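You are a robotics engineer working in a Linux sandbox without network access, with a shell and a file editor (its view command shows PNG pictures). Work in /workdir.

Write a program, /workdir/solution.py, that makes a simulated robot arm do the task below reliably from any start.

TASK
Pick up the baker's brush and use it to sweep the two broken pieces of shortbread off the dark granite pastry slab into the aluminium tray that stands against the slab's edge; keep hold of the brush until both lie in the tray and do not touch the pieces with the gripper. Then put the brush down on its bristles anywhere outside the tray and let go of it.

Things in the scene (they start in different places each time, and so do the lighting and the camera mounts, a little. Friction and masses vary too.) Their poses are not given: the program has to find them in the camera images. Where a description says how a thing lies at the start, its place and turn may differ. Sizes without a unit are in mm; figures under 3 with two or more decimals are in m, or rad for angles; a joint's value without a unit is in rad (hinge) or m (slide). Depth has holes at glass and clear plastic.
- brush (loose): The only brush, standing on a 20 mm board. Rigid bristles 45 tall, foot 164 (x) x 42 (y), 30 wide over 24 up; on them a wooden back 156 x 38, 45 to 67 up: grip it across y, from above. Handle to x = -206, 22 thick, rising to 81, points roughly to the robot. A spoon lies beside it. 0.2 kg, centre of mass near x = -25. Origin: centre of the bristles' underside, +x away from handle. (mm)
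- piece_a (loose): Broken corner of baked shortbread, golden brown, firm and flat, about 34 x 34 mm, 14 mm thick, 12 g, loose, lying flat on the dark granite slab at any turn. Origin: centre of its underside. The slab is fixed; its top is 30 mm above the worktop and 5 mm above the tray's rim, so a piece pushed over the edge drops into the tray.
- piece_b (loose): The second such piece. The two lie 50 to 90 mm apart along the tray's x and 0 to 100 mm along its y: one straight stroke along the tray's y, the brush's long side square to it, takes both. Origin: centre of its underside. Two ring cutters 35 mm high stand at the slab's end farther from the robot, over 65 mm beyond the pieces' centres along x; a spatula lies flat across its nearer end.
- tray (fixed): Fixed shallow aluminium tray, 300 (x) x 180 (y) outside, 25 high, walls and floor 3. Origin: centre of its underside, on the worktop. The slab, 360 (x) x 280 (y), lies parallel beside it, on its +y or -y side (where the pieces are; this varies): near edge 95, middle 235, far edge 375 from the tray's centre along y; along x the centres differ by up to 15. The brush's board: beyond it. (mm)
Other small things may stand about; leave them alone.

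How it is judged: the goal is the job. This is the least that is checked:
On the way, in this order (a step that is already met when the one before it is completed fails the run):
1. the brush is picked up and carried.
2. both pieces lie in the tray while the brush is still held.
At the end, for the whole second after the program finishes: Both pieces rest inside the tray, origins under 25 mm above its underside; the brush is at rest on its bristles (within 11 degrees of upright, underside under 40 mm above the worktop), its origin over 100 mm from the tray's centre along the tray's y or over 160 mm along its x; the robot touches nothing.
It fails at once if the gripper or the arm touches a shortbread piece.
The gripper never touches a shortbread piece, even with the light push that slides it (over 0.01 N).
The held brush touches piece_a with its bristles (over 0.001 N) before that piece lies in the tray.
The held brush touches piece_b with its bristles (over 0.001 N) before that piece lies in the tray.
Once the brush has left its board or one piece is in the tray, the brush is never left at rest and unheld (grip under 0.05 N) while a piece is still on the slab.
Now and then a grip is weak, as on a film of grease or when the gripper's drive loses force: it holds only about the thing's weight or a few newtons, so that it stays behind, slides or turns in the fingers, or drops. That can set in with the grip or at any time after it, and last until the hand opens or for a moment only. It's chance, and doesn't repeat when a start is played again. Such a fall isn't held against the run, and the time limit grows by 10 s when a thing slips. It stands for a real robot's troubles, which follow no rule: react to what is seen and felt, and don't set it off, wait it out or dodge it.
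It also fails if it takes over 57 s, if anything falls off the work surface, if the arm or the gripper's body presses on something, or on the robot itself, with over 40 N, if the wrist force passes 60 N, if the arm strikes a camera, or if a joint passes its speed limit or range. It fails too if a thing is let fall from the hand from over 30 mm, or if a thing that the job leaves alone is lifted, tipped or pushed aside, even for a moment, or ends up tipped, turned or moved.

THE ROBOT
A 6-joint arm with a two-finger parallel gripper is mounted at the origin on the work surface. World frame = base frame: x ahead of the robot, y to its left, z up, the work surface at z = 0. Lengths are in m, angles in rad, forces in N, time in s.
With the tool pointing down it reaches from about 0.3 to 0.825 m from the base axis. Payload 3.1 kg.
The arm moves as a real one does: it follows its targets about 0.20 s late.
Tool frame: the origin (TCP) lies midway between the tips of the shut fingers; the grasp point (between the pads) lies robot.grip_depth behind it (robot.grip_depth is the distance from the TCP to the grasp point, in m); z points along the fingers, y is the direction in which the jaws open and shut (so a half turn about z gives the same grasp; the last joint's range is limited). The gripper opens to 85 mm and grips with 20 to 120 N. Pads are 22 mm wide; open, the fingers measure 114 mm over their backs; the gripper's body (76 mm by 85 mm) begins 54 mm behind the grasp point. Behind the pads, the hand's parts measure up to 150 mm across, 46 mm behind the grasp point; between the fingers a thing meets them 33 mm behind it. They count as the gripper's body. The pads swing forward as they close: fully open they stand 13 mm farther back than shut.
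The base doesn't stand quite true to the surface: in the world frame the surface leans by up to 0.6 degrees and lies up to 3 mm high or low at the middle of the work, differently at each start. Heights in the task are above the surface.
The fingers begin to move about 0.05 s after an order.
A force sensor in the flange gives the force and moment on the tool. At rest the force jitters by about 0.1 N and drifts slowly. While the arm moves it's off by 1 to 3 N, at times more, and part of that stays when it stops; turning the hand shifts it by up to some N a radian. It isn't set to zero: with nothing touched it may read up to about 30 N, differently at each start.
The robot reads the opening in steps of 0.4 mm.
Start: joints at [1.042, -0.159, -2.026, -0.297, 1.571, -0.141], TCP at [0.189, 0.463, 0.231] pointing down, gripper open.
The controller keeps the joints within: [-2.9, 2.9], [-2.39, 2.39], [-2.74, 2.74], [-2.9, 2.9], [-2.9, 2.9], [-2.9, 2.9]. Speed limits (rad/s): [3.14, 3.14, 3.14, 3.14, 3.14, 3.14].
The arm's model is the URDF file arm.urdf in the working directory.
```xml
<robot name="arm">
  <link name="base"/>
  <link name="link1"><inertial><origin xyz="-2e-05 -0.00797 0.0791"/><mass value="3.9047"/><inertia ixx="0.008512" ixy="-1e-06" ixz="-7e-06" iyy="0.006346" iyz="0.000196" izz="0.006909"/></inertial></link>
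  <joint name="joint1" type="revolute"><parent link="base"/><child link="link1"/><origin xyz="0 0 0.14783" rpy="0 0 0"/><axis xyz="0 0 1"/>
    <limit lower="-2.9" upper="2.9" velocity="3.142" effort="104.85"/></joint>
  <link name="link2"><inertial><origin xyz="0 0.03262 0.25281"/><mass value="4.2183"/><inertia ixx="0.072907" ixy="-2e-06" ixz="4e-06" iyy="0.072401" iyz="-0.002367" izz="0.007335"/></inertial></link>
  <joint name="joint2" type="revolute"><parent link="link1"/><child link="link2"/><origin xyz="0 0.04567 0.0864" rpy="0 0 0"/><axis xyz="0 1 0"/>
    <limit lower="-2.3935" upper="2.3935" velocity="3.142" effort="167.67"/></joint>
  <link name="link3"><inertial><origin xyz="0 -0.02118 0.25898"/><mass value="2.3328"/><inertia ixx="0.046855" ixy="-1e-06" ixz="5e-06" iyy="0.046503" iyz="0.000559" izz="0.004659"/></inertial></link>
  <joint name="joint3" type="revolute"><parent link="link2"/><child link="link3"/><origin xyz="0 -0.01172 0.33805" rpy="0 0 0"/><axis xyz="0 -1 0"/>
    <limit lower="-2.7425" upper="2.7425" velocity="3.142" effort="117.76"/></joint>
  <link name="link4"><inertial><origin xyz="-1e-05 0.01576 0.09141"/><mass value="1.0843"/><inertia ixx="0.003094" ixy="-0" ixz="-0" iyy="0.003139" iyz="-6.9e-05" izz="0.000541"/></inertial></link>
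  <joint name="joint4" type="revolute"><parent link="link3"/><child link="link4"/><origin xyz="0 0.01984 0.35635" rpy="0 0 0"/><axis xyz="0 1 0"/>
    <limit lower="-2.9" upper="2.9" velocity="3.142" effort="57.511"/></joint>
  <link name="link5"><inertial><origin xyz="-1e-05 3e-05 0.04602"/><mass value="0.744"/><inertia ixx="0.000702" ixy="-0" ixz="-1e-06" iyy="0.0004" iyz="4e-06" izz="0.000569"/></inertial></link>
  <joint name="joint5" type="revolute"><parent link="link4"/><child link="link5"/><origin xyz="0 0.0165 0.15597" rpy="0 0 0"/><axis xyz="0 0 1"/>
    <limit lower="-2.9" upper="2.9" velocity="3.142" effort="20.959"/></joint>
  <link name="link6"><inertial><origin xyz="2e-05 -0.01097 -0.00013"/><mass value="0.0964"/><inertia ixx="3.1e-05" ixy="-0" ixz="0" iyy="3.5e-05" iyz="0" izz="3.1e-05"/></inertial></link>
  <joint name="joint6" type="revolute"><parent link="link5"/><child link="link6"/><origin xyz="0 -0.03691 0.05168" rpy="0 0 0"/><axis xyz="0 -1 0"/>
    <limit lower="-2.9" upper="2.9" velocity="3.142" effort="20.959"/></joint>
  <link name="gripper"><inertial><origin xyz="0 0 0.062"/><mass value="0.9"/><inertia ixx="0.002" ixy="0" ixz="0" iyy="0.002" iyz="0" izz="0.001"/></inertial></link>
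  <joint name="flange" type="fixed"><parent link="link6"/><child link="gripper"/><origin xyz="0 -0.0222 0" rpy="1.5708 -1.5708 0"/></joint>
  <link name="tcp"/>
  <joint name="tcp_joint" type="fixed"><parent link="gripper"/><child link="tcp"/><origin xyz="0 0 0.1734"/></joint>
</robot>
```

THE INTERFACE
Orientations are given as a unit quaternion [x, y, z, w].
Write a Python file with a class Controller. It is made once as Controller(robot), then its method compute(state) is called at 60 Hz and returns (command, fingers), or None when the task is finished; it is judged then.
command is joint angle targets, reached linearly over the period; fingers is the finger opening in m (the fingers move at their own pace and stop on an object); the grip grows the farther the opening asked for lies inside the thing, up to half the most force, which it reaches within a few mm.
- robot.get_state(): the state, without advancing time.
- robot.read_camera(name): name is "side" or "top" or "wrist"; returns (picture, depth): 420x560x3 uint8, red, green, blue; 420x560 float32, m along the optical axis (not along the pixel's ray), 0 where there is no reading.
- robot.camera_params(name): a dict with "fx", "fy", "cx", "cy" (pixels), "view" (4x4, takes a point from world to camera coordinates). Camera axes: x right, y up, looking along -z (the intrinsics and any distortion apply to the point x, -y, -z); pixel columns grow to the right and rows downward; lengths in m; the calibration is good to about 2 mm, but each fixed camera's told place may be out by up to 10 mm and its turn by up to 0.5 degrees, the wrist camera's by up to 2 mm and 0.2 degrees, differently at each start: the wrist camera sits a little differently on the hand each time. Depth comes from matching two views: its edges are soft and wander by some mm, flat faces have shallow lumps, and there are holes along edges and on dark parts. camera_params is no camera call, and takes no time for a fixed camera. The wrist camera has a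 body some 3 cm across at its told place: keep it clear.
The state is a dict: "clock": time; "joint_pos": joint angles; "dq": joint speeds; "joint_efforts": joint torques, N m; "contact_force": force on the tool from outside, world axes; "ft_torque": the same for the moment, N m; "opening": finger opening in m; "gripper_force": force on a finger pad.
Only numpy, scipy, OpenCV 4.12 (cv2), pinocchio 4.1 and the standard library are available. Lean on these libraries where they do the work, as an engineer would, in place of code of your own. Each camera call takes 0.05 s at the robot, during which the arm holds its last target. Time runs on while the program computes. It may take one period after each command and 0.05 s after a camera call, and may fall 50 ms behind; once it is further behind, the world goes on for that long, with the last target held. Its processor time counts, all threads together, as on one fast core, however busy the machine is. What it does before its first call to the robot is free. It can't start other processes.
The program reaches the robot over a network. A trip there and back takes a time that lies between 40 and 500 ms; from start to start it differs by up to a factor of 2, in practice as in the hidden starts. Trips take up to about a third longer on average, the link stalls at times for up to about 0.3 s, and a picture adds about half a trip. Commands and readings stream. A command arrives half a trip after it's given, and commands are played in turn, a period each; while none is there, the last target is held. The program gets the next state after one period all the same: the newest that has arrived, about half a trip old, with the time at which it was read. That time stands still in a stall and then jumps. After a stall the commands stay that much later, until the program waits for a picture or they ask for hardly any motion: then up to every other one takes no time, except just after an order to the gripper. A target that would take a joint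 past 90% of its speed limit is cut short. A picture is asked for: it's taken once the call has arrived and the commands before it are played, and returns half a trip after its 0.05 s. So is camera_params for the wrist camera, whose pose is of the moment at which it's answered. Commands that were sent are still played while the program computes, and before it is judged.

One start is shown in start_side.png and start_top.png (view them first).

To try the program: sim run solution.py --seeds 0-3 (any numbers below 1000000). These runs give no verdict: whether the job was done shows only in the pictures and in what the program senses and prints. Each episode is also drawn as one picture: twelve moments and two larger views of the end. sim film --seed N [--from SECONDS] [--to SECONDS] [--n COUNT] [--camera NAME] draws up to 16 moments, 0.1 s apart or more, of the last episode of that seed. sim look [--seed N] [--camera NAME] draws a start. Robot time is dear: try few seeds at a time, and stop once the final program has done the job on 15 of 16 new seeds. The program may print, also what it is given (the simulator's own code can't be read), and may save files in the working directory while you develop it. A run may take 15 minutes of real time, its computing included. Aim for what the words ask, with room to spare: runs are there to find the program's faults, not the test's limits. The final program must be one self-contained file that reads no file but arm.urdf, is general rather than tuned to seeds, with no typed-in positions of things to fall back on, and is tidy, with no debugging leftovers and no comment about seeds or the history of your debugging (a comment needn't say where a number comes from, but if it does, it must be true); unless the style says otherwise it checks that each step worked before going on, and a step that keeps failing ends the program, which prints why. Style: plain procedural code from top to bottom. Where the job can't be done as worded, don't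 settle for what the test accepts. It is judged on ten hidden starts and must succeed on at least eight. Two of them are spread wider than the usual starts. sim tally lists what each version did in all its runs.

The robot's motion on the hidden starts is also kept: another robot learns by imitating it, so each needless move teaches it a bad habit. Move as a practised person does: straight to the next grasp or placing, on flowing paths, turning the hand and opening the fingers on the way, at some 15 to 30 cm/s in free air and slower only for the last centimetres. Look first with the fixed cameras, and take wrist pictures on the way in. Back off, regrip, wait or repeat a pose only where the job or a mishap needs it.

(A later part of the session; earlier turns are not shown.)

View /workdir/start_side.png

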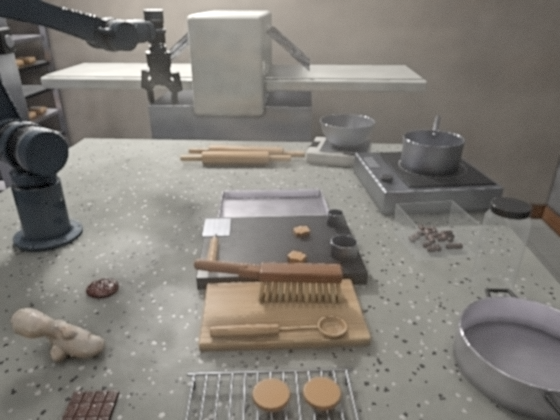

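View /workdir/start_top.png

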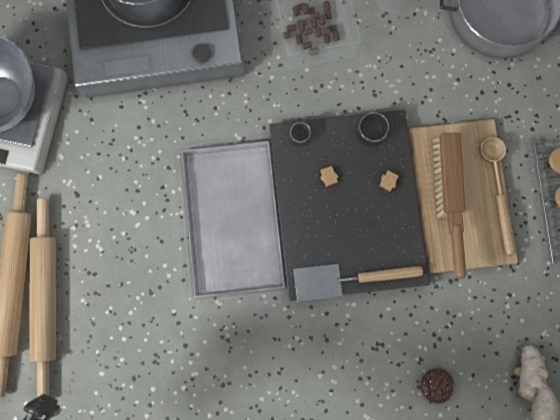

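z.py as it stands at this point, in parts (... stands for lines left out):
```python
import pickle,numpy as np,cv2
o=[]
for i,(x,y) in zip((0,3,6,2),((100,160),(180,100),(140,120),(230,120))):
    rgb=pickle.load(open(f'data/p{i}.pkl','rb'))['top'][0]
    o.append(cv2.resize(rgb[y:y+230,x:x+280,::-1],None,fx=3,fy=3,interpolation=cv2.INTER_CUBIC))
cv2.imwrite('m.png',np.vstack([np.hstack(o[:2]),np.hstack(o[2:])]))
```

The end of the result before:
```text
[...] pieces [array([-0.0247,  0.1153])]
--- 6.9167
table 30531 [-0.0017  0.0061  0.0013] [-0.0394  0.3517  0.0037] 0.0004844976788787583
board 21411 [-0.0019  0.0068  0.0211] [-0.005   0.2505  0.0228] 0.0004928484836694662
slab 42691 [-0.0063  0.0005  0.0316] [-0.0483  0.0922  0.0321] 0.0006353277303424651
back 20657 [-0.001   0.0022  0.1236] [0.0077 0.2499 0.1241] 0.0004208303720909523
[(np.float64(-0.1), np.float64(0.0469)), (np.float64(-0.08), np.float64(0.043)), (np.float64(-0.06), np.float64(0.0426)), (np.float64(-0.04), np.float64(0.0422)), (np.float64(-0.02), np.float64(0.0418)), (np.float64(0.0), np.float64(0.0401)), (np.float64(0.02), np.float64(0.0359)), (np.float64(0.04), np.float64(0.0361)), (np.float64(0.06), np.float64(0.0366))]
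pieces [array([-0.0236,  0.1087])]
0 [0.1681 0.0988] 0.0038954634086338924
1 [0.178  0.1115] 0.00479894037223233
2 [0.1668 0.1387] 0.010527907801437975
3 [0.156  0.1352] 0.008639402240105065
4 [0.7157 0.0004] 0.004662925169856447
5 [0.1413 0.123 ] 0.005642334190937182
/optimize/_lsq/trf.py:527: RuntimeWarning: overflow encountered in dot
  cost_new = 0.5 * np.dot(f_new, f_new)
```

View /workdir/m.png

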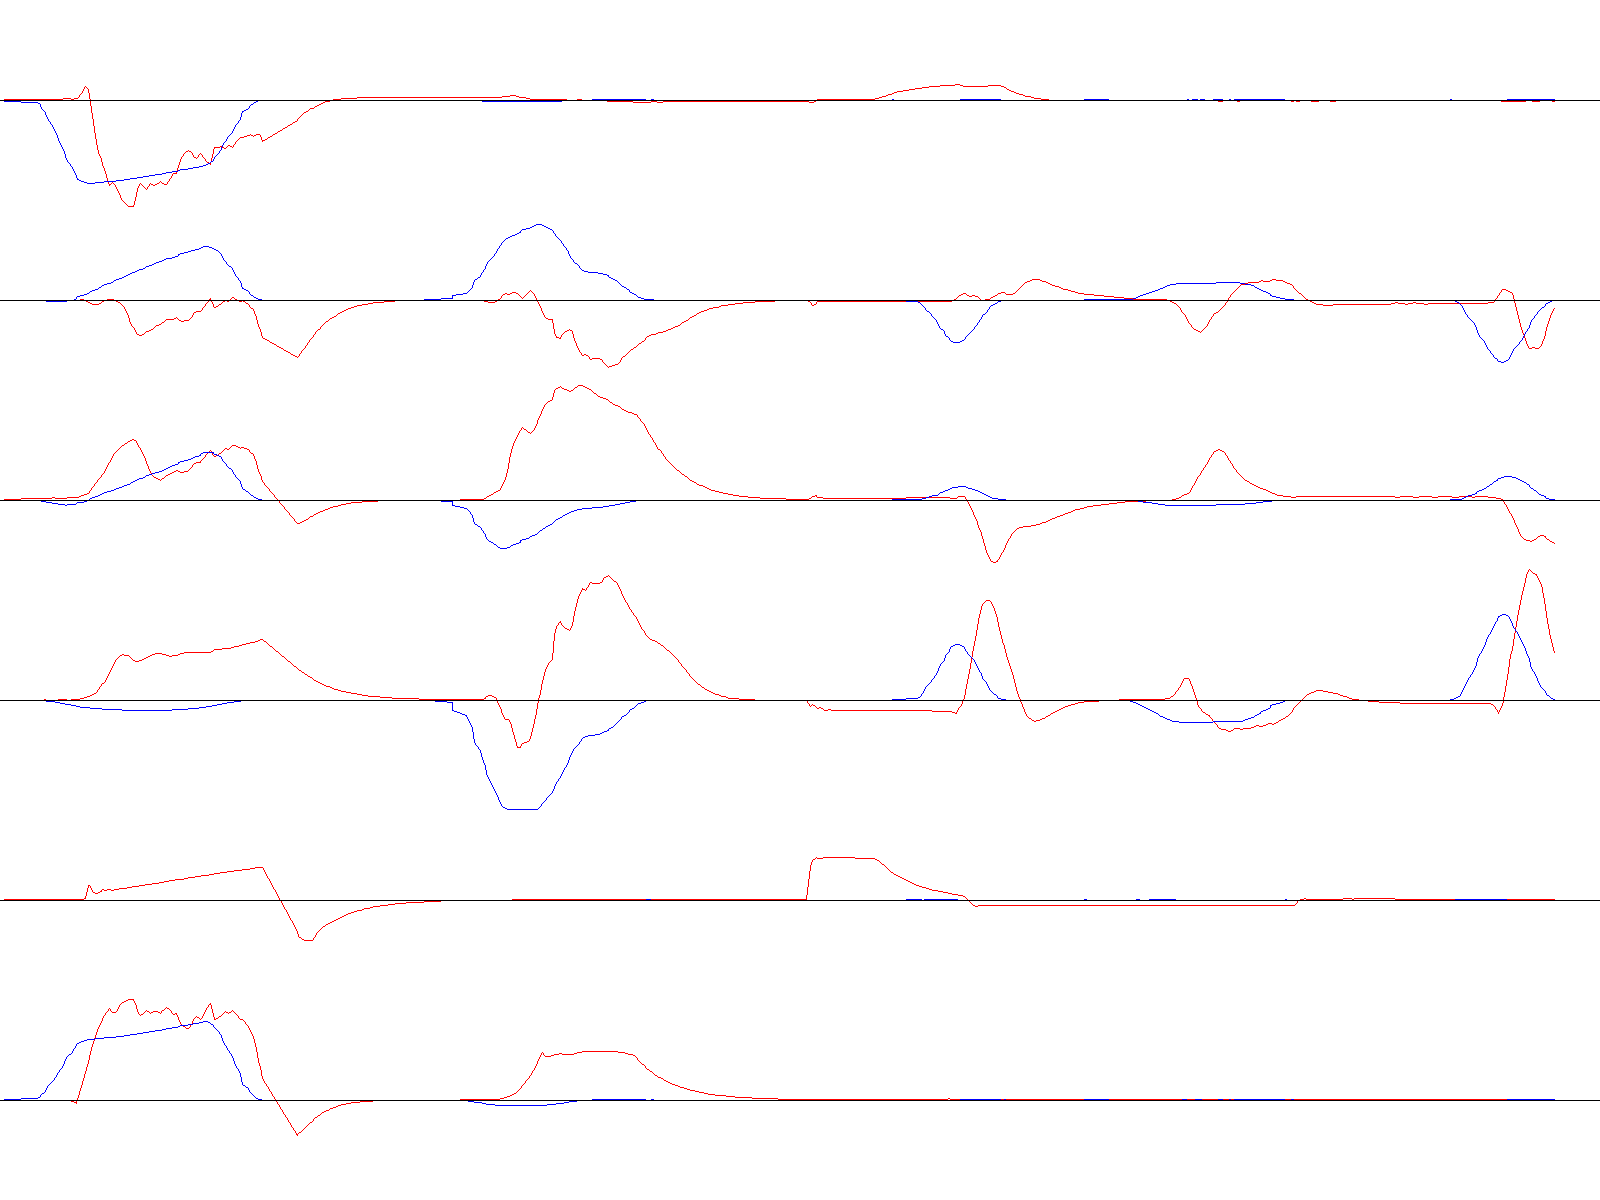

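```bash
cd /workdir; cat > solution.py <<'E'
"""Sweep two pieces of shortbread off a slab into a tray with a baker's brush.

The top camera finds everything; a wrist picture on the way to the brush corrects its error. A
planner picks the fewest straight strokes that bring each piece to the tray on the bristles and
keep clear of the cutters, the spatula and the spoon.

Places are given in the slab frame: origin on the worktop under the slab's centre, x along its
long side away from the robot, z up. Obstacles are upright cylinders, rows of x, y, radius, top;
pieces are rows of x, y, radius. Functions that move the arm are generators, which yield once per
control period.
"""
from types import SimpleNamespace

import cv2
import numpy as np
import pinocchio as pin
from scipy.optimize import minimize
from scipy.special import expit

cv2.setNumThreads(1)

# Sizes of things.
SLAB_HALF = np.array([0.180, 0.140])
SLAB_TOP = 0.030
TRAY_HALF = np.array([0.150, 0.090])
TRAY_OFFSET = 0.235
TRAY_FLOOR = 0.003
PIECE_THICKNESS = 0.014
PIECE_RADIUS = 0.023
PIECE_AREA = 0.0011
CUTTER_TOP = SLAB_TOP + 0.035
FOOT_HALF = np.array([0.082, 0.021])
BACK_HALF = np.array([0.078, 0.019])
BACK_TOP = 0.067
GRASP_POINT = np.array([-0.025, 0.0, 0.056])  # over the brush's centre of mass

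# Strokes.
SWEEP_HEIGHT = SLAB_TOP + 0.005
CARRY_HEIGHT = SLAB_TOP + PIECE_THICKNESS + 0.009
OVERRUN = 0.022      # how far the bristles go past the slab's edge
PUSH_DRIFT = 0.008   # how far a piece may wander while it is pushed
LEAN = 0.5           # forward lean of the brush where it starts over the spoon
STROKE_TIME = 2.5    # what a stroke costs, besides its length

# Motion.
PERIOD = 1 / 60
RAMP = 0.35
FREE_SPEED, SWEEP_SPEED, SLOW_SPEED, TURN_SPEED = 0.28, 0.15, 0.06, 1.2
OPEN, SHUT = 0.062, 0.025
PICTURE_AGE = 0.06   # a picture is this much older than the state read after it
BUMP_FORCE = 12.0


class Failure(Exception):
    """The job cannot go on."""


class Slip(Exception):
    """The brush is no longer held well enough to work with."""


class Bump(Exception):
    """The hand or the brush has met something."""


# ---------------------------------------------------------------- geometry

def pose(x, y, z, yaw=0.0):
    c, s = np.cos(yaw), np.sin(yaw)
    return np.array([[c, -s, 0, x], [s, c, 0, y], [0, 0, 1, z], [0, 0, 0, 1.0]])


def turn_about(point, rotation):
    frame = np.eye(4)
    frame[:3, :3] = pin.exp3(np.asarray(rotation, float))
    frame[:3, 3] = point - frame[:3, :3] @ point
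    return frame


def at_height(frame, z):
    return pose(0, 0, z - frame[2, 3]) @ frame


def yaw_of(frame):
    return np.arctan2(frame[1, 0], frame[0, 0])


def apply(frame, points):
    return points @ frame[:3, :3].T + frame[:3, 3]


def foot_clearance(brush, discs):
    """The least gap, seen from above, between the brush's foot and rows of x, y, radius."""
    local = (discs[:, :2] - brush[:2, 3]) @ pose(0, 0, 0, yaw_of(brush))[:2, :2]
    return (np.linalg.norm(np.maximum(np.abs(local) - FOOT_HALF, 0), axis=1) - discs[:, 2]).min()


def worktop_frame(points):
    """The frame next to that of the points in which their lowest wide plane is z = 0."""
    points = points[np.abs(points[:, 2]) < 0.035]
    if len(points) < 500:
        raise Failure("the worktop is not in view")
    design = np.c_[points[:, :2], np.ones(len(points))]
    plane = np.array([0.0, 0.0, np.percentile(points[:, 2], 30)])
    for band in (0.010, 0.006, 0.003):
        near = np.abs(design @ plane - points[:, 2]) < band
        plane = np.linalg.lstsq(design[near], points[near, 2], rcond=None)[0]
    return pose(0, 0, plane[2]) @ turn_about(np.zeros(3), (plane[1], -plane[0], 0))


# ---------------------------------------------------------------- pictures

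def top_picture(robot, place):
    rgb, depth = robot.read_camera("top")
    return SimpleNamespace(rgb=rgb, depth=depth, lens=robot.camera_params("top"), place=place)


def wrist_picture(arm, scene):
    rgb, depth = arm.robot.read_camera("wrist")
    arm.state = arm.robot.get_state()
    hand = hand_pose(arm, arm.state["joint_pos"] - PICTURE_AGE * arm.state["dq"])
    return SimpleNamespace(rgb=rgb, depth=depth, lens=arm.lens, place=np.linalg.inv(scene.frame) @ hand @ arm.mount)


def cloud(shot, step=1):
    """The point behind each pixel; NaN where there is no depth."""
    k = shot.lens
    depth = shot.depth[::step, ::step]
    depth = np.where(depth > 0, depth, np.nan)
    rows, cols = np.ogrid[:shot.depth.shape[0]:step, :shot.depth.shape[1]:step]
    local = np.stack([(cols - k["cx"]) / k["fx"] * depth, (k["cy"] - rows) / k["fy"] * depth, -depth], -1)
    return apply(shot.place, local)


def grid(centre, half, cell):
    """The x, y of the cells of a map."""
    xs, ys = (c + np.arange(-h, h + cell / 2, cell) for c, h in zip(centre, half))
    return np.stack(np.meshgrid(xs, ys), -1)


def plan_view(shot, image, cells, z):
    """An image from the shot, resampled at the cells of a map that lies at height z."""
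    k = shot.lens
    points = apply(np.linalg.inv(shot.place), np.dstack([cells, np.full(cells.shape[:2], z)]))
    cols = k["cx"] - k["fx"] * points[..., 0] / points[..., 2]
    rows = k["cy"] + k["fy"] * points[..., 1] / points[..., 2]
    return cv2.remap(image, cols.astype(np.float32), rows.astype(np.float32), cv2.INTER_LINEAR)


def morph(mask, operation, size):
    return cv2.morphologyEx(mask.astype(np.uint8), operation, np.ones((size, size), np.uint8)) > 0


def blobs(mask, least):
    """The connected parts of a mask that have at least so many cells, largest first."""
    mask = morph(morph(mask, cv2.MORPH_CLOSE, 3), cv2.MORPH_OPEN, 3)
    _, labels, stats, _ = cv2.connectedComponentsWithStats(mask.astype(np.uint8))
    areas = stats[1:, cv2.CC_STAT_AREA]
    return [labels == i + 1 for i in np.argsort(-areas) if areas[i] >= least]


def golden(rgb):
    red, green, blue = np.moveaxis(rgb.astype(np.float32), -1, 0)
    return (red - blue > 0.25 * red) & (red - blue > 20) & (red > green)


# ---------------------------------------------------------------- finding things

def find_slab(shot):
    """The slab frame in a levelled shot: the slab-sized rectangle that best covers the dark raised face."""
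    points = cloud(shot)
    height = points[..., 2]
    rgb = cv2.medianBlur(shot.rgb, 3)
    value = rgb.max(2)
    dark = (value < 0.8 * np.median(value[np.abs(height) < 0.005])) & (rgb[..., 0] < 1.25 * rgb[..., 2])
    parts = blobs(dark & (height > 0.012) & (height < 0.05), 5000)
    if not parts:
        raise Failure("the slab was not found")
    cells = grid(np.nanmean(points[parts[0]], 0)[:2], (0.27, 0.27), 0.003)
    face = cells[plan_view(shot, parts[0].astype(np.float32), cells, SLAB_TOP) > 0.5]
    centre, size, angle = cv2.minAreaRect(face.astype(np.float32))
    yaw = (np.radians(angle) + (np.pi if size[0] < size[1] else np.pi / 2)) % np.pi - np.pi / 2

    def uncovered(guess):
        local = (face - guess[:2]) @ pose(0, 0, 0, guess[2])[:2, :2]
        return 1 - expit((SLAB_HALF - np.abs(local)) / 0.002).prod(1).mean()

    simplex = np.array([*centre, yaw]) + np.eye(4, 3) * (0.005, 0.005, 0.03)
    fit = minimize(uncovered, simplex[-1], method="Nelder-Mead", options={"initial_simplex": simplex, "xatol": 5e-4})
    if fit.fun > 0.15 or len(face) * 0.003 ** 2 < 0.6 * 4 * SLAB_HALF.prod():
        raise Failure("the slab was not found")
    return pose(*fit.x[:2], 0, fit.x[2])


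def find_pieces(shot):
    """The pieces that are seen whole on the slab."""
    top = SLAB_TOP + PIECE_THICKNESS
    cells = grid((0, 0), SLAB_HALF, 0.0015)
    crust = golden(plan_view(shot, shot.rgb, cells, top))
    height = plan_view(shot, cloud(shot, 1)[..., 2].astype(np.float32), cells, top)
    pieces = []
    for blob in blobs(crust, 0.8 * PIECE_AREA / 0.0015 ** 2):
        middle = cells[blob].mean(0)
        compact = np.linalg.norm(cells[blob] - middle, axis=1).max() < PIECE_RADIUS + 0.008
        if compact and abs(np.nanmedian(height[blob]) - top) < 0.014:
            pieces.append([*middle, PIECE_RADIUS])
    return np.reshape(pieces, (-1, 3))


def count_in_tray(shot, side):
    """How many pieces are seen inside the tray."""
    cells = grid((0, side * TRAY_OFFSET), TRAY_HALF + (0.01, 0), 0.0015)
    crust = golden(plan_view(shot, shot.rgb, cells, TRAY_FLOOR + PIECE_THICKNESS))
    height = plan_view(shot, cloud(shot)[..., 2].astype(np.float32), cells, TRAY_FLOOR + PIECE_THICKNESS)
    shares = [blob.sum() * 0.0015 ** 2 / PIECE_AREA for blob in blobs(crust, 0.35 * PIECE_AREA / 0.0015 ** 2)
              if np.nanmedian(height[blob]) < SLAB_TOP]
    return sum(1 if share < 1.55 else 2 for share in shares)


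def find_cutters(shot):
    """The two ring cutters, by their bright rims."""
    cells = grid((0.135, 0), (0.095, 0.175), 0.0015)
    light = np.log(plan_view(shot, shot.rgb, cells, CUTTER_TOP).max(2) + 10.0).astype(np.float32)
    ridges = np.minimum(cv2.morphologyEx(light, cv2.MORPH_TOPHAT, np.ones((5, 5), np.uint8)), 0.5)
    radii = np.arange(0.015, 0.036, 0.001)
    spread = np.linalg.norm(grid((0, 0), (0.039, 0.039), 0.0015), axis=2)
    scores = []
    for radius in radii:
        ring = np.exp(-((spread - radius) / 0.0012) ** 2).astype(np.float32)
        scores.append(cv2.filter2D(ridges, -1, ring / ring.sum(), borderType=cv2.BORDER_CONSTANT))
    scores = np.array(scores) * (np.abs(cells) < SLAB_HALF).all(2)
    cutters = []
    for _ in range(2):
        size, row, col = np.unravel_index(scores.argmax(), scores.shape)
        if scores[size, row, col] < 0.17:
            raise Failure("a ring cutter was not found")
        cutters.append([*cells[row, col], radii[size] + 0.002, CUTTER_TOP])
        scores[:, np.linalg.norm(cells - cells[row, col], axis=2) < radii[size] + 0.015] = 0
    return np.array(cutters)


def find_spatula(shot, known):
    """The outline of whatever lies on the slab besides the known things."""
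    cells = grid((0, 0), SLAB_HALF - (0.02, 0.01), 0.002)
    value = plan_view(shot, shot.rgb.max(2), cells, SLAB_TOP + 0.005)
    bright = value > 1.5 * np.median(value)
    for x, y, radius in known:
        bright &= np.linalg.norm(cells - (x, y), axis=2) > radius + 0.014
    outline = [np.zeros((0, 2))]
    for blob in blobs(morph(bright, cv2.MORPH_OPEN, 3), 40):
        contour = cv2.findContours(blob.astype(np.uint8), cv2.RETR_EXTERNAL, cv2.CHAIN_APPROX_NONE)[0][0][::5, 0]
        outline.append(cells[contour[:, 1], contour[:, 0]])
    outline = np.vstack(outline)
    return np.c_[outline, np.tile((0.003, SLAB_TOP + 0.022), (len(outline), 1))]


def find_spoon(shot, scene):
    """What reaches the slab's level on the board, close to the slab."""
    points = cloud(shot, 2)
    beyond = -scene.side * points[..., 1] - SLAB_HALF[1]
    off_brush = (np.abs(apply(np.linalg.inv(scene.brush), points)[..., :2]) > FOOT_HALF + 0.008).any(2)
    raised = (points[..., 2] > SLAB_TOP) & (points[..., 2] < SLAB_TOP + 0.02) & (beyond > 0.003) & (beyond < 0.06)
    points = points[morph(raised & off_brush, cv2.MORPH_OPEN, 3)]
    # A finger may hide the near end of the spoon's handle, so the handle is taken to go on.
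    points = np.vstack([points, points[points[:, 2] > SLAB_TOP + 0.006] - (0.06, 0, 0)])
    points = points[np.argsort(-points[:, 2])]
    highest = np.unique(np.round(points[:, :2] / (0.012, 0.005)), axis=0, return_index=True)[1]
    return np.c_[points[highest, :2], np.full(len(highest), 0.002), points[highest, 2]]


def find_brush(shot):
    """The pose of the standing brush, from the top of its back."""
    points = cloud(shot)
    x, y, z = np.moveaxis(points, -1, 0)
    for blob in blobs((z > 0.072) & (z < 0.118) & (np.abs(x) < 0.36) & (np.abs(y) < 0.40), 400):
        body = points[blob & (z > 0.072) & (z < 0.118)]
        middle = body[:, :2].mean(0)
        axis = np.linalg.eigh(np.cov(body[:, :2].T))[1][:, 1]
        axis *= np.sign(axis[0])
        along, across = (body[:, :2] - middle) @ axis, (body[:, :2] - middle) @ (-axis[1], axis[0])
        tip = np.percentile(along, 99.5)
        if 0.11 < tip - along.min() < 0.32 and across.std() < 0.016:
            top = np.median(body[along > tip - 0.14, 2])
            return pose(*(middle + (tip - BACK_HALF[0]) * axis), top - BACK_TOP, np.arctan2(axis[1], axis[0]))
    raise Failure("the brush was not found standing on its bristles")


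def brush_offset(shot, expected):
    """How the brush has risen and pitched from an expected pose; None if its back is not there."""
    points = apply(np.linalg.inv(expected), cloud(shot, 4))
    x, y, z = np.moveaxis(points - GRASP_POINT, -1, 0)
    back = (x > 0.018) & (x < 0.075) & (np.abs(y) < 0.011) & (np.abs(z) < 0.05)
    if back.sum() < 60:
        return None
    slope, level = np.polyfit(x[back], z[back], 1)
    if np.std(slope * x[back] + level - z[back]) > 0.003:
        return None
    pitch = -np.arctan(slope)
    return level - (BACK_TOP - GRASP_POINT[2]) / np.cos(pitch), pitch


def survey(robot):
    """Find everything with the top camera."""
    shot = top_picture(robot, np.linalg.inv(robot.camera_params("top")["view"]))
    shot.place = np.linalg.inv(worktop_frame(cloud(shot, 4).reshape(-1, 3))) @ shot.place
    slab = find_slab(shot)
    shot.place = np.linalg.inv(slab) @ shot.place
    pieces = find_pieces(shot)
    if len(pieces) != 2:
        raise Failure(f"{len(pieces)} pieces were found on the slab, not 2")
    cutters = find_cutters(shot)
    spatula = find_spatula(shot, [*cutters[:, :3], *pieces])
    brush = find_brush(shot)
    return SimpleNamespace(frame=slab, top=shot, side=-np.sign(brush[1, 3]), pieces=pieces, brush=brush,
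                           cutters=cutters, obstacles=np.vstack([cutters, spatula]), strokes=[])


def worktop_pattern(shot, cells, blur):
    """The fine pattern of the bare worktop on a map, and where it is seen."""
    grey = cv2.GaussianBlur(shot.rgb.mean(2, dtype=np.float32), (0, 0), blur)
    light = np.log(plan_view(shot, grey, cells, 0) + 10)
    bare = morph(np.abs(cloud(shot)[..., 2]) < 0.008, cv2.MORPH_CLOSE, 3)
    seen = morph(plan_view(shot, bare.astype(np.float32), cells, 0) > 0.99, cv2.MORPH_ERODE, 7)
    return (light - cv2.GaussianBlur(light, (0, 0), 3)) * seen, seen


def calibrate(scene, shot):
    """Move the slab frame to where a wrist picture shows it: level it, then match the worktop's pattern."""
    def correct(change):
        scene.frame = scene.frame @ change
        shot.place = np.linalg.inv(change) @ shot.place

    points = cloud(shot, 4).reshape(-1, 3)
    on_slab = (np.abs(points[:, :2]) < (0.09, 0.115)).all(1)
    correct(worktop_frame(points - np.outer(on_slab, (0, 0, SLAB_TOP))))

    cell, reach = 0.002, 17
    cells = grid(scene.brush[:2, 3] - (0.04, 0), (0.24, 0.32), cell)
    near, seen = worktop_pattern(shot, cells, 1.5)
    far, _ = worktop_pattern(scene.top, cells, 0.5)
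    match = cv2.matchTemplate(far, near[reach:-reach, reach:-reach], cv2.TM_CCORR)
    shift = np.array(cv2.minMaxLoc(match)[3]) - reach
    warp = np.c_[np.eye(2), -shift].astype(np.float32)
    try:
        likeness, warp = cv2.findTransformECC(far, near, warp, cv2.MOTION_EUCLIDEAN, (3, 20, 1e-3),
                                              seen.astype(np.uint8), 3)
    except cv2.error:
        likeness = 0
    if likeness < 0.4:
        raise Failure("the wrist picture does not match the top picture")
    corner = cells[0, 0]
    correct(pose(*(corner + cell * warp[:, 2]), 0, yaw_of(warp)) @ pose(*-corner, 0))


# ---------------------------------------------------------------- planning strokes

def combinations(*choices):
    return [axis.ravel() for axis in np.meshgrid(*choices, indexing="ij")]


def rate_strokes(scene, pieces, target, here, heading, face, offset, gap, lean, length=None):
    """Rate straight strokes that start behind one piece; without a length they go on to the tray.

    Each stroke runs along its heading, square to the side of the foot that pushes, whose normal is
    at the angle `face` in the brush. That side starts `gap` behind the piece, with its middle
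    `offset` to the left. The cost is a time, plus a penalty for every narrow margin.
    """
    ahead = np.c_[np.cos(heading), np.sin(heading)]
    left = np.c_[-ahead[:, 1], ahead[:, 0]]
    broadside = np.abs(np.sin(face)) > 0.5
    width, depth = np.where(broadside[:, None], FOOT_HALF, FOOT_HALF[::-1]).T[..., None]
    start = pieces[target, :2] - (pieces[target, 2] + gap + 0.006 * lean)[:, None] * ahead + offset[:, None] * left

    def local(discs):
        return [axis @ discs[:, :2].T - (axis * start).sum(1, keepdims=True) for axis in (ahead, left)]

    def to_sweep(u, v):
        return np.hypot(np.maximum(np.maximum(-2 * depth - u, u - run), 0), np.maximum(np.abs(v) - width, 0))

    u, v = local(pieces)
    radius = pieces[:, 2]
    taken = (np.abs(v) < width) & (u > 0)
    if length is None:
        beside = scene.side * (start[:, 1:] + v * left[:, 1:])
        run = (taken * (SLAB_HALF[1] + OVERRUN - beside) / (scene.side * ahead[:, 1:])).max(1, keepdims=True)
    else:
        run = u[:, [target]] - radius[target] + length[:, None]
        taken &= np.arange(len(pieces)) == target
    ends = start[:, None] + (run + 0.018)[..., None] * ahead[:, None] + v[..., None] * left[:, None]

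    # Pieces are either well on the bristles or well missed, and none pushes the other.
    edge_room = width - np.abs(v) - (radius - PIECE_RADIUS)
    slack = [np.where(taken, (edge_room - 0.012) / 2, to_sweep(u, v) - radius - 0.004).min(1),
             np.where(taken, u - radius - 0.002, 1).min(1)]
    if len(pieces) == 2:
        rear, front = u[:, target], u[:, 1 - target]
        lead = np.maximum(np.maximum(rear - front, front - run[:, 0] - PIECE_RADIUS), 0) * ~taken.all(1)
        slack.append(np.hypot(lead, v[:, 0] - v[:, 1]) - radius.sum())
    # Pieces end between the tray's ends, or else on the slab.
    slack.append(np.where(taken, 0.115 - np.abs(ends[..., 0]), 1).min(1))
    if length is not None:
        slack.append(0.115 - np.abs(ends[:, target, 1]))
    # Neither the brush nor a piece meets an obstacle; a leaning brush may start over a low one.
    ou, ov = local(scene.obstacles)
    _, _, size, top = scene.obstacles.T
    over = ((SWEEP_HEIGHT - top) * np.cos(lean)[:, None] - ou * np.sin(lean)[:, None]) * (top < CARRY_HEIGHT - 0.005)
    slack.append(np.maximum(to_sweep(ou, ov) - size - 0.005, over - 0.003).min(1))
    for i in range(len(pieces)):
        lead = np.maximum(np.maximum(u[:, [i]] - ou, ou - run - PIECE_RADIUS), 0)
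        room = np.hypot(lead, ov - v[:, [i]]) - size - radius[i] - 0.003
        slack.append(np.where(taken[:, [i]] & (ou > u[:, [i]]), room, 1).min(1))
    # The hand stays within reach.
    yaw = (heading - face + np.pi) % (2 * np.pi) - np.pi
    centre = start - depth * ahead
    grasp = centre + GRASP_POINT[0] * np.c_[np.cos(yaw), np.sin(yaw)]
    for point in (grasp, grasp + run * ahead):
        reach = np.linalg.norm(point @ scene.frame[:2, :2].T + scene.frame[:2, 3], axis=1)
        slack.append(np.minimum(0.815 - reach, reach - 0.30))

    slack = np.array(slack)
    cost = (STROKE_TIME + np.linalg.norm(centre - here, axis=1) / FREE_SPEED + run[:, 0] / SWEEP_SPEED
            + 1.5 * np.abs(yaw) + lean + 5 * np.exp(-np.maximum(slack, 0) / 0.004).sum(0))
    cost[(slack < 0).any(0) | (np.abs(yaw) > 1.35)] = np.inf

    def stroke(i):
        left_over = pieces[~taken[i]]
        if length is not None:
            left_over = np.vstack([left_over, [*ends[i, target], PIECE_RADIUS + PUSH_DRIFT]])
        return SimpleNamespace(cost=cost[i], start=centre[i], end=centre[i] + run[i] * ahead[i], yaw=yaw[i],
                               lean=lean[i], ahead=ahead[i], run=run[i, 0], left_over=left_over)

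    return cost, taken.sum(1), stroke


def sweeps(scene, pieces, here, fine):
    """The best stroke into the tray for each choice of pieces."""
    coarse = 1 if fine else 2
    for target in range(len(pieces)):
        by_board = -scene.side * pieces[target, 1] > 0.04
        slant, offset, gap, lean = combinations(
            np.arange(-0.6, 0.61, 0.05 * coarse), np.arange(-0.068, 0.069, 0.004 * coarse),
            (0.007, 0.016) if fine else (0.011,), (0, LEAN) if by_board else (0,))
        face = np.full(len(slant), scene.side * np.pi / 2)
        cost, count, stroke = rate_strokes(scene, pieces, target, here, face + slant, face, offset, gap, lean)
        for number in (1, 2):
            options = np.where(count == number, cost, np.inf)
            if np.isfinite(options.min()):
                yield stroke(options.argmin())


def nudges(scene, pieces, here):
    """The best stroke that moves a piece on the slab, for each piece, heading and length."""
    sides = np.array([(0, 0), (np.pi, 0), *((s * np.pi / 2, o) for s in (1, -1) for o in np.arange(-0.06, 0.061, 0.015))])
    heading, length, choice = combinations(np.arange(24) * np.pi / 12, (0.03, 0.05, 0.07, 0.09, 0.12), range(len(sides)))
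    face, offset = sides[choice].T
    for target in range(len(pieces)):
        cost, _, stroke = rate_strokes(scene, pieces, target, here, heading, face, offset,
                                       np.full(len(face), 0.011), np.zeros(len(face)), length)
        for i in np.arange(0, len(cost), len(sides)) + cost.reshape(-1, len(sides)).argmin(1):
            if np.isfinite(cost[i]):
                yield stroke(i)


def search(scene, pieces, here, most_nudges, limit, fine):
    """The cheapest list of strokes under a limit of cost that empties the slab, and its cost."""
    if not len(pieces):
        return [], 0.0
    best = None
    for nudging in range(1 + (most_nudges > 0)):
        if limit < (1 + nudging) * (STROKE_TIME + 1):
            break
        options = nudges(scene, pieces, here) if nudging else sweeps(scene, pieces, here, fine)
        for first in sorted(options, key=lambda stroke: (len(stroke.left_over), stroke.cost)):
            way = (SLAB_HALF[1] + OVERRUN - scene.side * first.left_over[:, 1]).max(initial=0)
            if first.cost + (way > 0) * (STROKE_TIME + 1 + way / SWEEP_SPEED) < limit:
                rest, cost = search(scene, first.left_over, first.end, most_nudges - nudging, limit - first.cost, False)
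                if rest is not None:
                    best, limit = [first, *rest], first.cost + cost
    return best, limit


def plan_strokes(scene):
    for most_nudges in (1, 2):
        scene.strokes, _ = search(scene, scene.pieces, scene.brush[:2, 3], most_nudges, 40.0, True)
        if scene.strokes is not None:
            return
    raise Failure("no stroke reaches the pieces without disturbing something else")


def parking_place(scene):
    """The upright pose across the slab's middle that is farthest from everything on it."""
    places = [pose(x, 0, SLAB_TOP) for x in np.arange(-0.04, 0.041, 0.005)]
    return max(places, key=lambda place: foot_clearance(place, scene.obstacles))


# ---------------------------------------------------------------- moving the arm

def make_arm(robot):
    model = pin.buildModelFromUrdf("arm.urdf")
    lens, state = robot.camera_params("wrist"), robot.get_state()
    arm = SimpleNamespace(robot=robot, model=model, data=model.createData(), tcp=model.getFrameId("tcp"), lens=lens,
                          state=state, joints=np.array(state["joint_pos"]), fingers=0.085, holding=False)
    arm.target = hand_pose(arm, arm.joints)
    arm.mount = np.linalg.inv(lens["view"] @ arm.target)
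    arm.square_grip = np.diag([1.0, -1, -1, 1])  # the hand's pose in the brush's frame
    arm.square_grip[:3, 3] = GRASP_POINT - (0, 0, robot.grip_depth)
    arm.grip = arm.square_grip
    return arm


def hand_pose(arm, joints):
    pin.framesForwardKinematics(arm.model, arm.data, np.asarray(joints))
    return arm.data.oMf[arm.tcp].homogeneous.copy()


def aim(arm, target):
    """Set the joint targets for a hand pose close to the last one."""
    joints = arm.joints
    for _ in range(3):
        now = hand_pose(arm, joints)
        error = np.r_[target[:3, 3] - now[:3, 3], pin.log3(target[:3, :3] @ now[:3, :3].T)]
        jacobian = pin.computeFrameJacobian(arm.model, arm.data, joints, arm.tcp, pin.LOCAL_WORLD_ALIGNED)
        joints = joints + jacobian.T @ np.linalg.solve(jacobian @ jacobian.T + 1e-5 * np.eye(6), error)
    if np.abs(joints - arm.joints).max() > 2.5 * PERIOD or (np.abs(joints) > arm.model.upperPositionLimit - 0.03).any():
        raise Failure("a pose is out of the arm's reach")
    arm.joints, arm.target = joints, target


def ramped(t):
    """The distance covered by time t at a speed that rises smoothly from 0 to 1."""
    u = np.clip(t / RAMP, 0, 1)
    return RAMP * (u ** 3 - u ** 4 / 2) + max(t - RAMP, 0)


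def gripping(state):
    return abs(state["opening"] - 2 * BACK_HALF[1]) < 0.005 and state["gripper_force"] > 0.05


def glide(arm, scene, legs):
    """Move the hand as if it took the brush through legs of (pose, speed, delay).

    A leg speeds up while the one before it slows down, or `delay` later for a sharper corner.
    """
    origin = last = arm.target
    parts, end = [], 0.0
    for brush, speed, delay in legs:
        goal = scene.frame @ brush @ arm.grip
        shift, turn = goal[:3, 3] - last[:3, 3], pin.log3(goal[:3, :3] @ last[:3, :3].T)
        cruise = max(np.linalg.norm(shift) / speed, np.linalg.norm(turn) / TURN_SPEED, PERIOD)
        parts.append((end + delay, cruise, shift, turn))
        end, last = end + delay + cruise, goal
    unloaded = arm.state["contact_force"]
    for t in np.arange(PERIOD, end + RAMP + PERIOD, PERIOD):
        target = origin.copy()
        for start, cruise, shift, turn in parts:
            share = (ramped(t - start) - ramped(t - start - cruise)) / cruise
            target[:3, 3] += share * shift
            target[:3, :3] = pin.exp3(share * turn) @ target[:3, :3]
        aim(arm, target)
        yield
        if arm.holding and not gripping(arm.state):
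            raise Slip("the brush left the fingers")
        if np.linalg.norm(arm.state["contact_force"] - unloaded) > BUMP_FORCE:
            raise Bump("the hand met something")
    scene.brush = legs[-1][0]


def wait_for(condition, seconds):
    for _ in range(round(seconds / PERIOD)):
        if condition():
            return True
        yield
    return condition()


def settle(arm, within):
    def arrived():
        return np.linalg.norm(hand_pose(arm, arm.state["joint_pos"])[:3, 3] - arm.target[:3, 3]) < within
    yield from wait_for(arrived, 1.2)


# ---------------------------------------------------------------- the steps of the job

def look_at_brush(arm, scene, legs=()):
    yield from glide(arm, scene, [*legs, (scene.brush @ pose(0.005, 0, 0.17), FREE_SPEED, 0)])
    yield from settle(arm, 0.010)
    return wrist_picture(arm, scene)


def grasp(arm, scene):
    brush = scene.brush
    arm.fingers, arm.grip = OPEN, arm.square_grip
    yield from glide(arm, scene, [(brush @ pose(0, 0, 0.025), FREE_SPEED, 0), (brush, 2 * SLOW_SPEED, 0)])
    yield from settle(arm, 0.006)
    arm.fingers = SHUT
    yield
    plan_strokes(scene)
    yield from wait_for(lambda: arm.state["gripper_force"] > 30, 0.8)
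    arm.holding = True
    if not gripping(arm.state):
        raise Slip("the fingers did not close on the brush")


def check_grip(arm, scene):
    """See how the brush sits in the hand, and allow for it from now on."""
    shot = wrist_picture(arm, scene)
    offset = brush_offset(shot, shot.place @ np.linalg.inv(arm.square_grip @ arm.mount))
    print("grip", arm.state["clock"], offset)
    if offset is None or offset[0] < -0.012 or abs(offset[1]) > 0.2:
        raise Slip("the brush slid in the fingers")
    moved = pose(0, 0, offset[0]) @ turn_about(GRASP_POINT, (0, offset[1], 0))
    arm.grip = np.linalg.inv(moved) @ arm.square_grip
    return shot


def carry_height(scene, origin, goal):
    """How high the bristles must be on the way between two poses."""
    for share in np.linspace(0, 1, 12):
        x, y, yaw = ((1 - share) * np.r_[origin[:2, 3], yaw_of(origin)] + share * np.r_[goal[:2, 3], yaw_of(goal)])
        if foot_clearance(pose(x, y, 0, yaw), scene.cutters) < 0.010:
            return CUTTER_TOP + 0.010
    return CARRY_HEIGHT


def stroke_pose(stroke, travelled, lean):
    """The brush some way along a stroke, leaning forward about the front edge of its foot."""
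    place = stroke.start + travelled * stroke.ahead
    edge = np.r_[place + FOOT_HALF[1] * stroke.ahead, SWEEP_HEIGHT]
    axis = np.array([-stroke.ahead[1], stroke.ahead[0], 0])
    return turn_about(edge, lean * axis) @ pose(*place, SWEEP_HEIGHT, stroke.yaw)


def next_goal(scene):
    if not scene.strokes:
        return at_height(parking_place(scene), SWEEP_HEIGHT)
    return stroke_pose(scene.strokes[0], 0, scene.strokes[0].lean)


def carry(arm, scene):
    """Lift the brush and bring it over the start of the next stroke, or over its parking place."""
    goal = next_goal(scene)
    height = carry_height(scene, scene.brush, goal)
    if scene.brush[2, 3] < height - 0.002:
        yield from glide(arm, scene, [(at_height(scene.brush, height), FREE_SPEED, 0)])
        check_grip(arm, scene)
    yield from glide(arm, scene, [(pose(0, 0, height - SWEEP_HEIGHT) @ goal, FREE_SPEED, 0)])
    return check_grip(arm, scene)


def sweep(arm, scene):
    stroke = scene.strokes.pop(0)
    legs = [(stroke_pose(stroke, 0, stroke.lean), 2 * SLOW_SPEED, 0)]
    if stroke.lean:
        clear = min(0.045, stroke.run / 3)
        legs += [(stroke_pose(stroke, clear, LEAN), SWEEP_SPEED, 0.25),
                 (stroke_pose(stroke, (clear + stroke.run) / 2, LEAN / 2), SWEEP_SPEED, 0)]
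    legs.append((stroke_pose(stroke, stroke.run, 0), SWEEP_SPEED, 0 if stroke.lean else 0.25))
    back = 0.045 if len(stroke.left_over) < len(scene.pieces) else 0.015
    legs.append((at_height(stroke_pose(stroke, stroke.run - back, 0), CARRY_HEIGHT), SWEEP_SPEED, RAMP))
    yield from glide(arm, scene, legs)
    scene.pieces = stroke.left_over


def put_down(arm, scene):
    place = at_height(scene.brush, SLAB_TOP)
    yield from glide(arm, scene, [(at_height(place, SLAB_TOP + 0.008), 2 * SLOW_SPEED, 0), (place, SLOW_SPEED, 0)])
    yield from settle(arm, 0.002)
    arm.holding, arm.fingers = False, OPEN
    yield from wait_for(lambda: arm.state["opening"] > 0.045, 1.0)
    yield from glide(arm, scene, [(place @ pose(0, 0, 0.07), FREE_SPEED, 0)])
    yield from settle(arm, 0.02)
    print("final", brush_offset(wrist_picture(arm, scene), place))


def do_job(robot, arm):
    scene = survey(robot)
    brush = scene.brush
    shot = yield from look_at_brush(arm, scene)
    scene.brush = brush
    calibrate(scene, shot)
    scene.brush = find_brush(shot)
    print("brush", brush[:3, 3], scene.brush[:3, 3], scene.pieces, find_pieces(shot))
    scene.obstacles = np.vstack([scene.obstacles, find_spoon(shot, scene)])
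    yield from grasp(arm, scene)
    while scene.strokes:
        print(scene.strokes[0])
        shot = yield from carry(arm, scene)
        print(find_pieces(shot))
        yield from sweep(arm, scene)
    yield from carry(arm, scene)
    print("in tray", count_in_tray(top_picture(robot, scene.top.place), scene.side))
    yield from put_down(arm, scene)


class Controller:
    def __init__(self, robot):
        self.arm = make_arm(robot)
        self.steps = do_job(robot, self.arm)

    def compute(self, state):
        self.arm.state = state
        try:
            next(self.steps)
        except StopIteration:
            return None
        except (Failure, Slip, Bump) as reason:
            print(f"Stopped: {reason}.")
            return None
        return self.arm.joints, self.arm.fingers
E
cat > t2.py <<'E'
from lg import *; import solution as S, time, t1
from types import SimpleNamespace as NS
L=load(0); par=[e[2] for e in L if e[0]=='par' and e[1]=='wrist'][0]; st=[e[1] for e in L if e[0]=='state'][1]
M=np.linalg.inv(par['view']@fk(st['joint_pos']))
tp=[e[2] for e in L if e[0]=='par' and e[1]=='top'][0]; ti=[e[2] for e in L if e[0]=='cam' and e[1]=='top'][0]
W=[i for i,e in enumerate(L) if e[0]=='cam' and e[1]=='wrist']
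for i in W[:2]:
    sc=S.survey(t1.R({'top':(*ti,tp)})); s=L[i+1][1]; f0=sc.frame
    sh=NS(rgb=L[i][2][0],depth=L[i][2][1],lens=par,place=np.linalg.inv(sc.frame)@fk(s['joint_pos']-.06*s['dq'])@M)
    t=time.time(); S.calibrate(sc,sh); sc.brush=S.find_brush(sh); sp=S.find_spoon(sh,sc); print(time.time()-t,len(sp),np.linalg.inv(f0)@sc.frame,sc.pieces,S.find_pieces(sh),sc.brush[:3,3])
sc.obstacles=np.vstack([sc.obstacles,sp]); pickle.dump(sp,open('data/spoon.pk','wb'))
t=time.time(); S.plan_strokes(sc); print(time.time()-t,sc.strokes)
def ex(sc):
  def f(im,px):
    for k,s in enumerate(sc.strokes):
        for p in(s.start,s.end):
            c=S.apply(S.pose(*p,0,s.yaw),np.array([[1,1,0],[1,-1,0],[-1,-1,0],[-1,1,0]])*[.082,.021,0]); cv2.polylines(im,[np.array([px(p) for p in c])],True,[(0,255,255),(255,0,255),(255,255,255)][k%3])
        cv2.arrowedLine(im,px(s.start),px(s.end),[(0,255,255),(255,0,255),(255,255,255)][k%3],1+(s.lean>0))
  return f
o=[t1.draw(sc,ex(sc))]
for i in (0,1,2,3,4,6,7):
    d=pickle.load(open(f'data/p{i}.pkl','rb')); sc=S.survey(t1.R(d))
    if sc.side<0: sc.obstacles=np.vstack([sc.obstacles,sp])
    t=time.time(); S.plan_strokes(sc); print(round(time.time()-t,3),[round(s.cost,1) for s in sc.strokes]); o.append(t1.draw(sc,ex(sc)))
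cv2.imwrite('m.png',np.vstack([np.hstack(o[:4]),np.hstack(o[4:])]))
E
OMP_NUM_THREADS=1 python3 t2.py
```

View /workdir/m.png

```text
0.11015486717224121 81 [[ 0.9998  0.0176 -0.0004 -0.0107]
 [-0.0176  0.9998 -0.0027 -0.0046]
 [ 0.0003  0.0027  1.      0.0014]
 [ 0.      0.      0.      1.    ]] [[-0.0355 -0.1036  0.023 ]
 [-0.0125  0.1077  0.023 ]] [[-0.0112  0.1086  0.023 ]] [-0.0176  0.249   0.02  ]
0.11309504508972168 76 [[ 1.      0.007   0.0016 -0.0114]
 [-0.007   0.9999 -0.0074 -0.0007]
 [-0.0016  0.0074  1.      0.0007]
 [ 0.      0.      0.      1.    ]] [[-0.0355 -0.1036  0.023 ]
 [-0.0125  0.1077  0.023 ]] [[-0.011   0.1084  0.023 ]] [-0.0175  0.2488  0.02  ]
0.1504349708557129 [namespace(cost=np.float64(9.686215329536509), start=array([-0.0285,  0.1599]), end=array([ 0.0172, -0.1424]), yaw=np.float64(0.1500000000000008), lean=np.float64(0.5), ahead=array([ 0.1494, -0.9888]), run=np.float64(0.3057278165729883), left_over=array([], shape=(0, 3), dtype=float64))]
0.553 [np.float64(6.6), np.float64(5.5)]
0.111 [np.float64(7.5)]
0.031 [np.float64(5.2)]
0.062 [np.float64(7.9)]
0.215 [np.float64(5.1), np.float64(5.9)]
0.28 [np.float64(6.0), np.float64(5.5)]
0.07 [np.float64(6.0)]
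```

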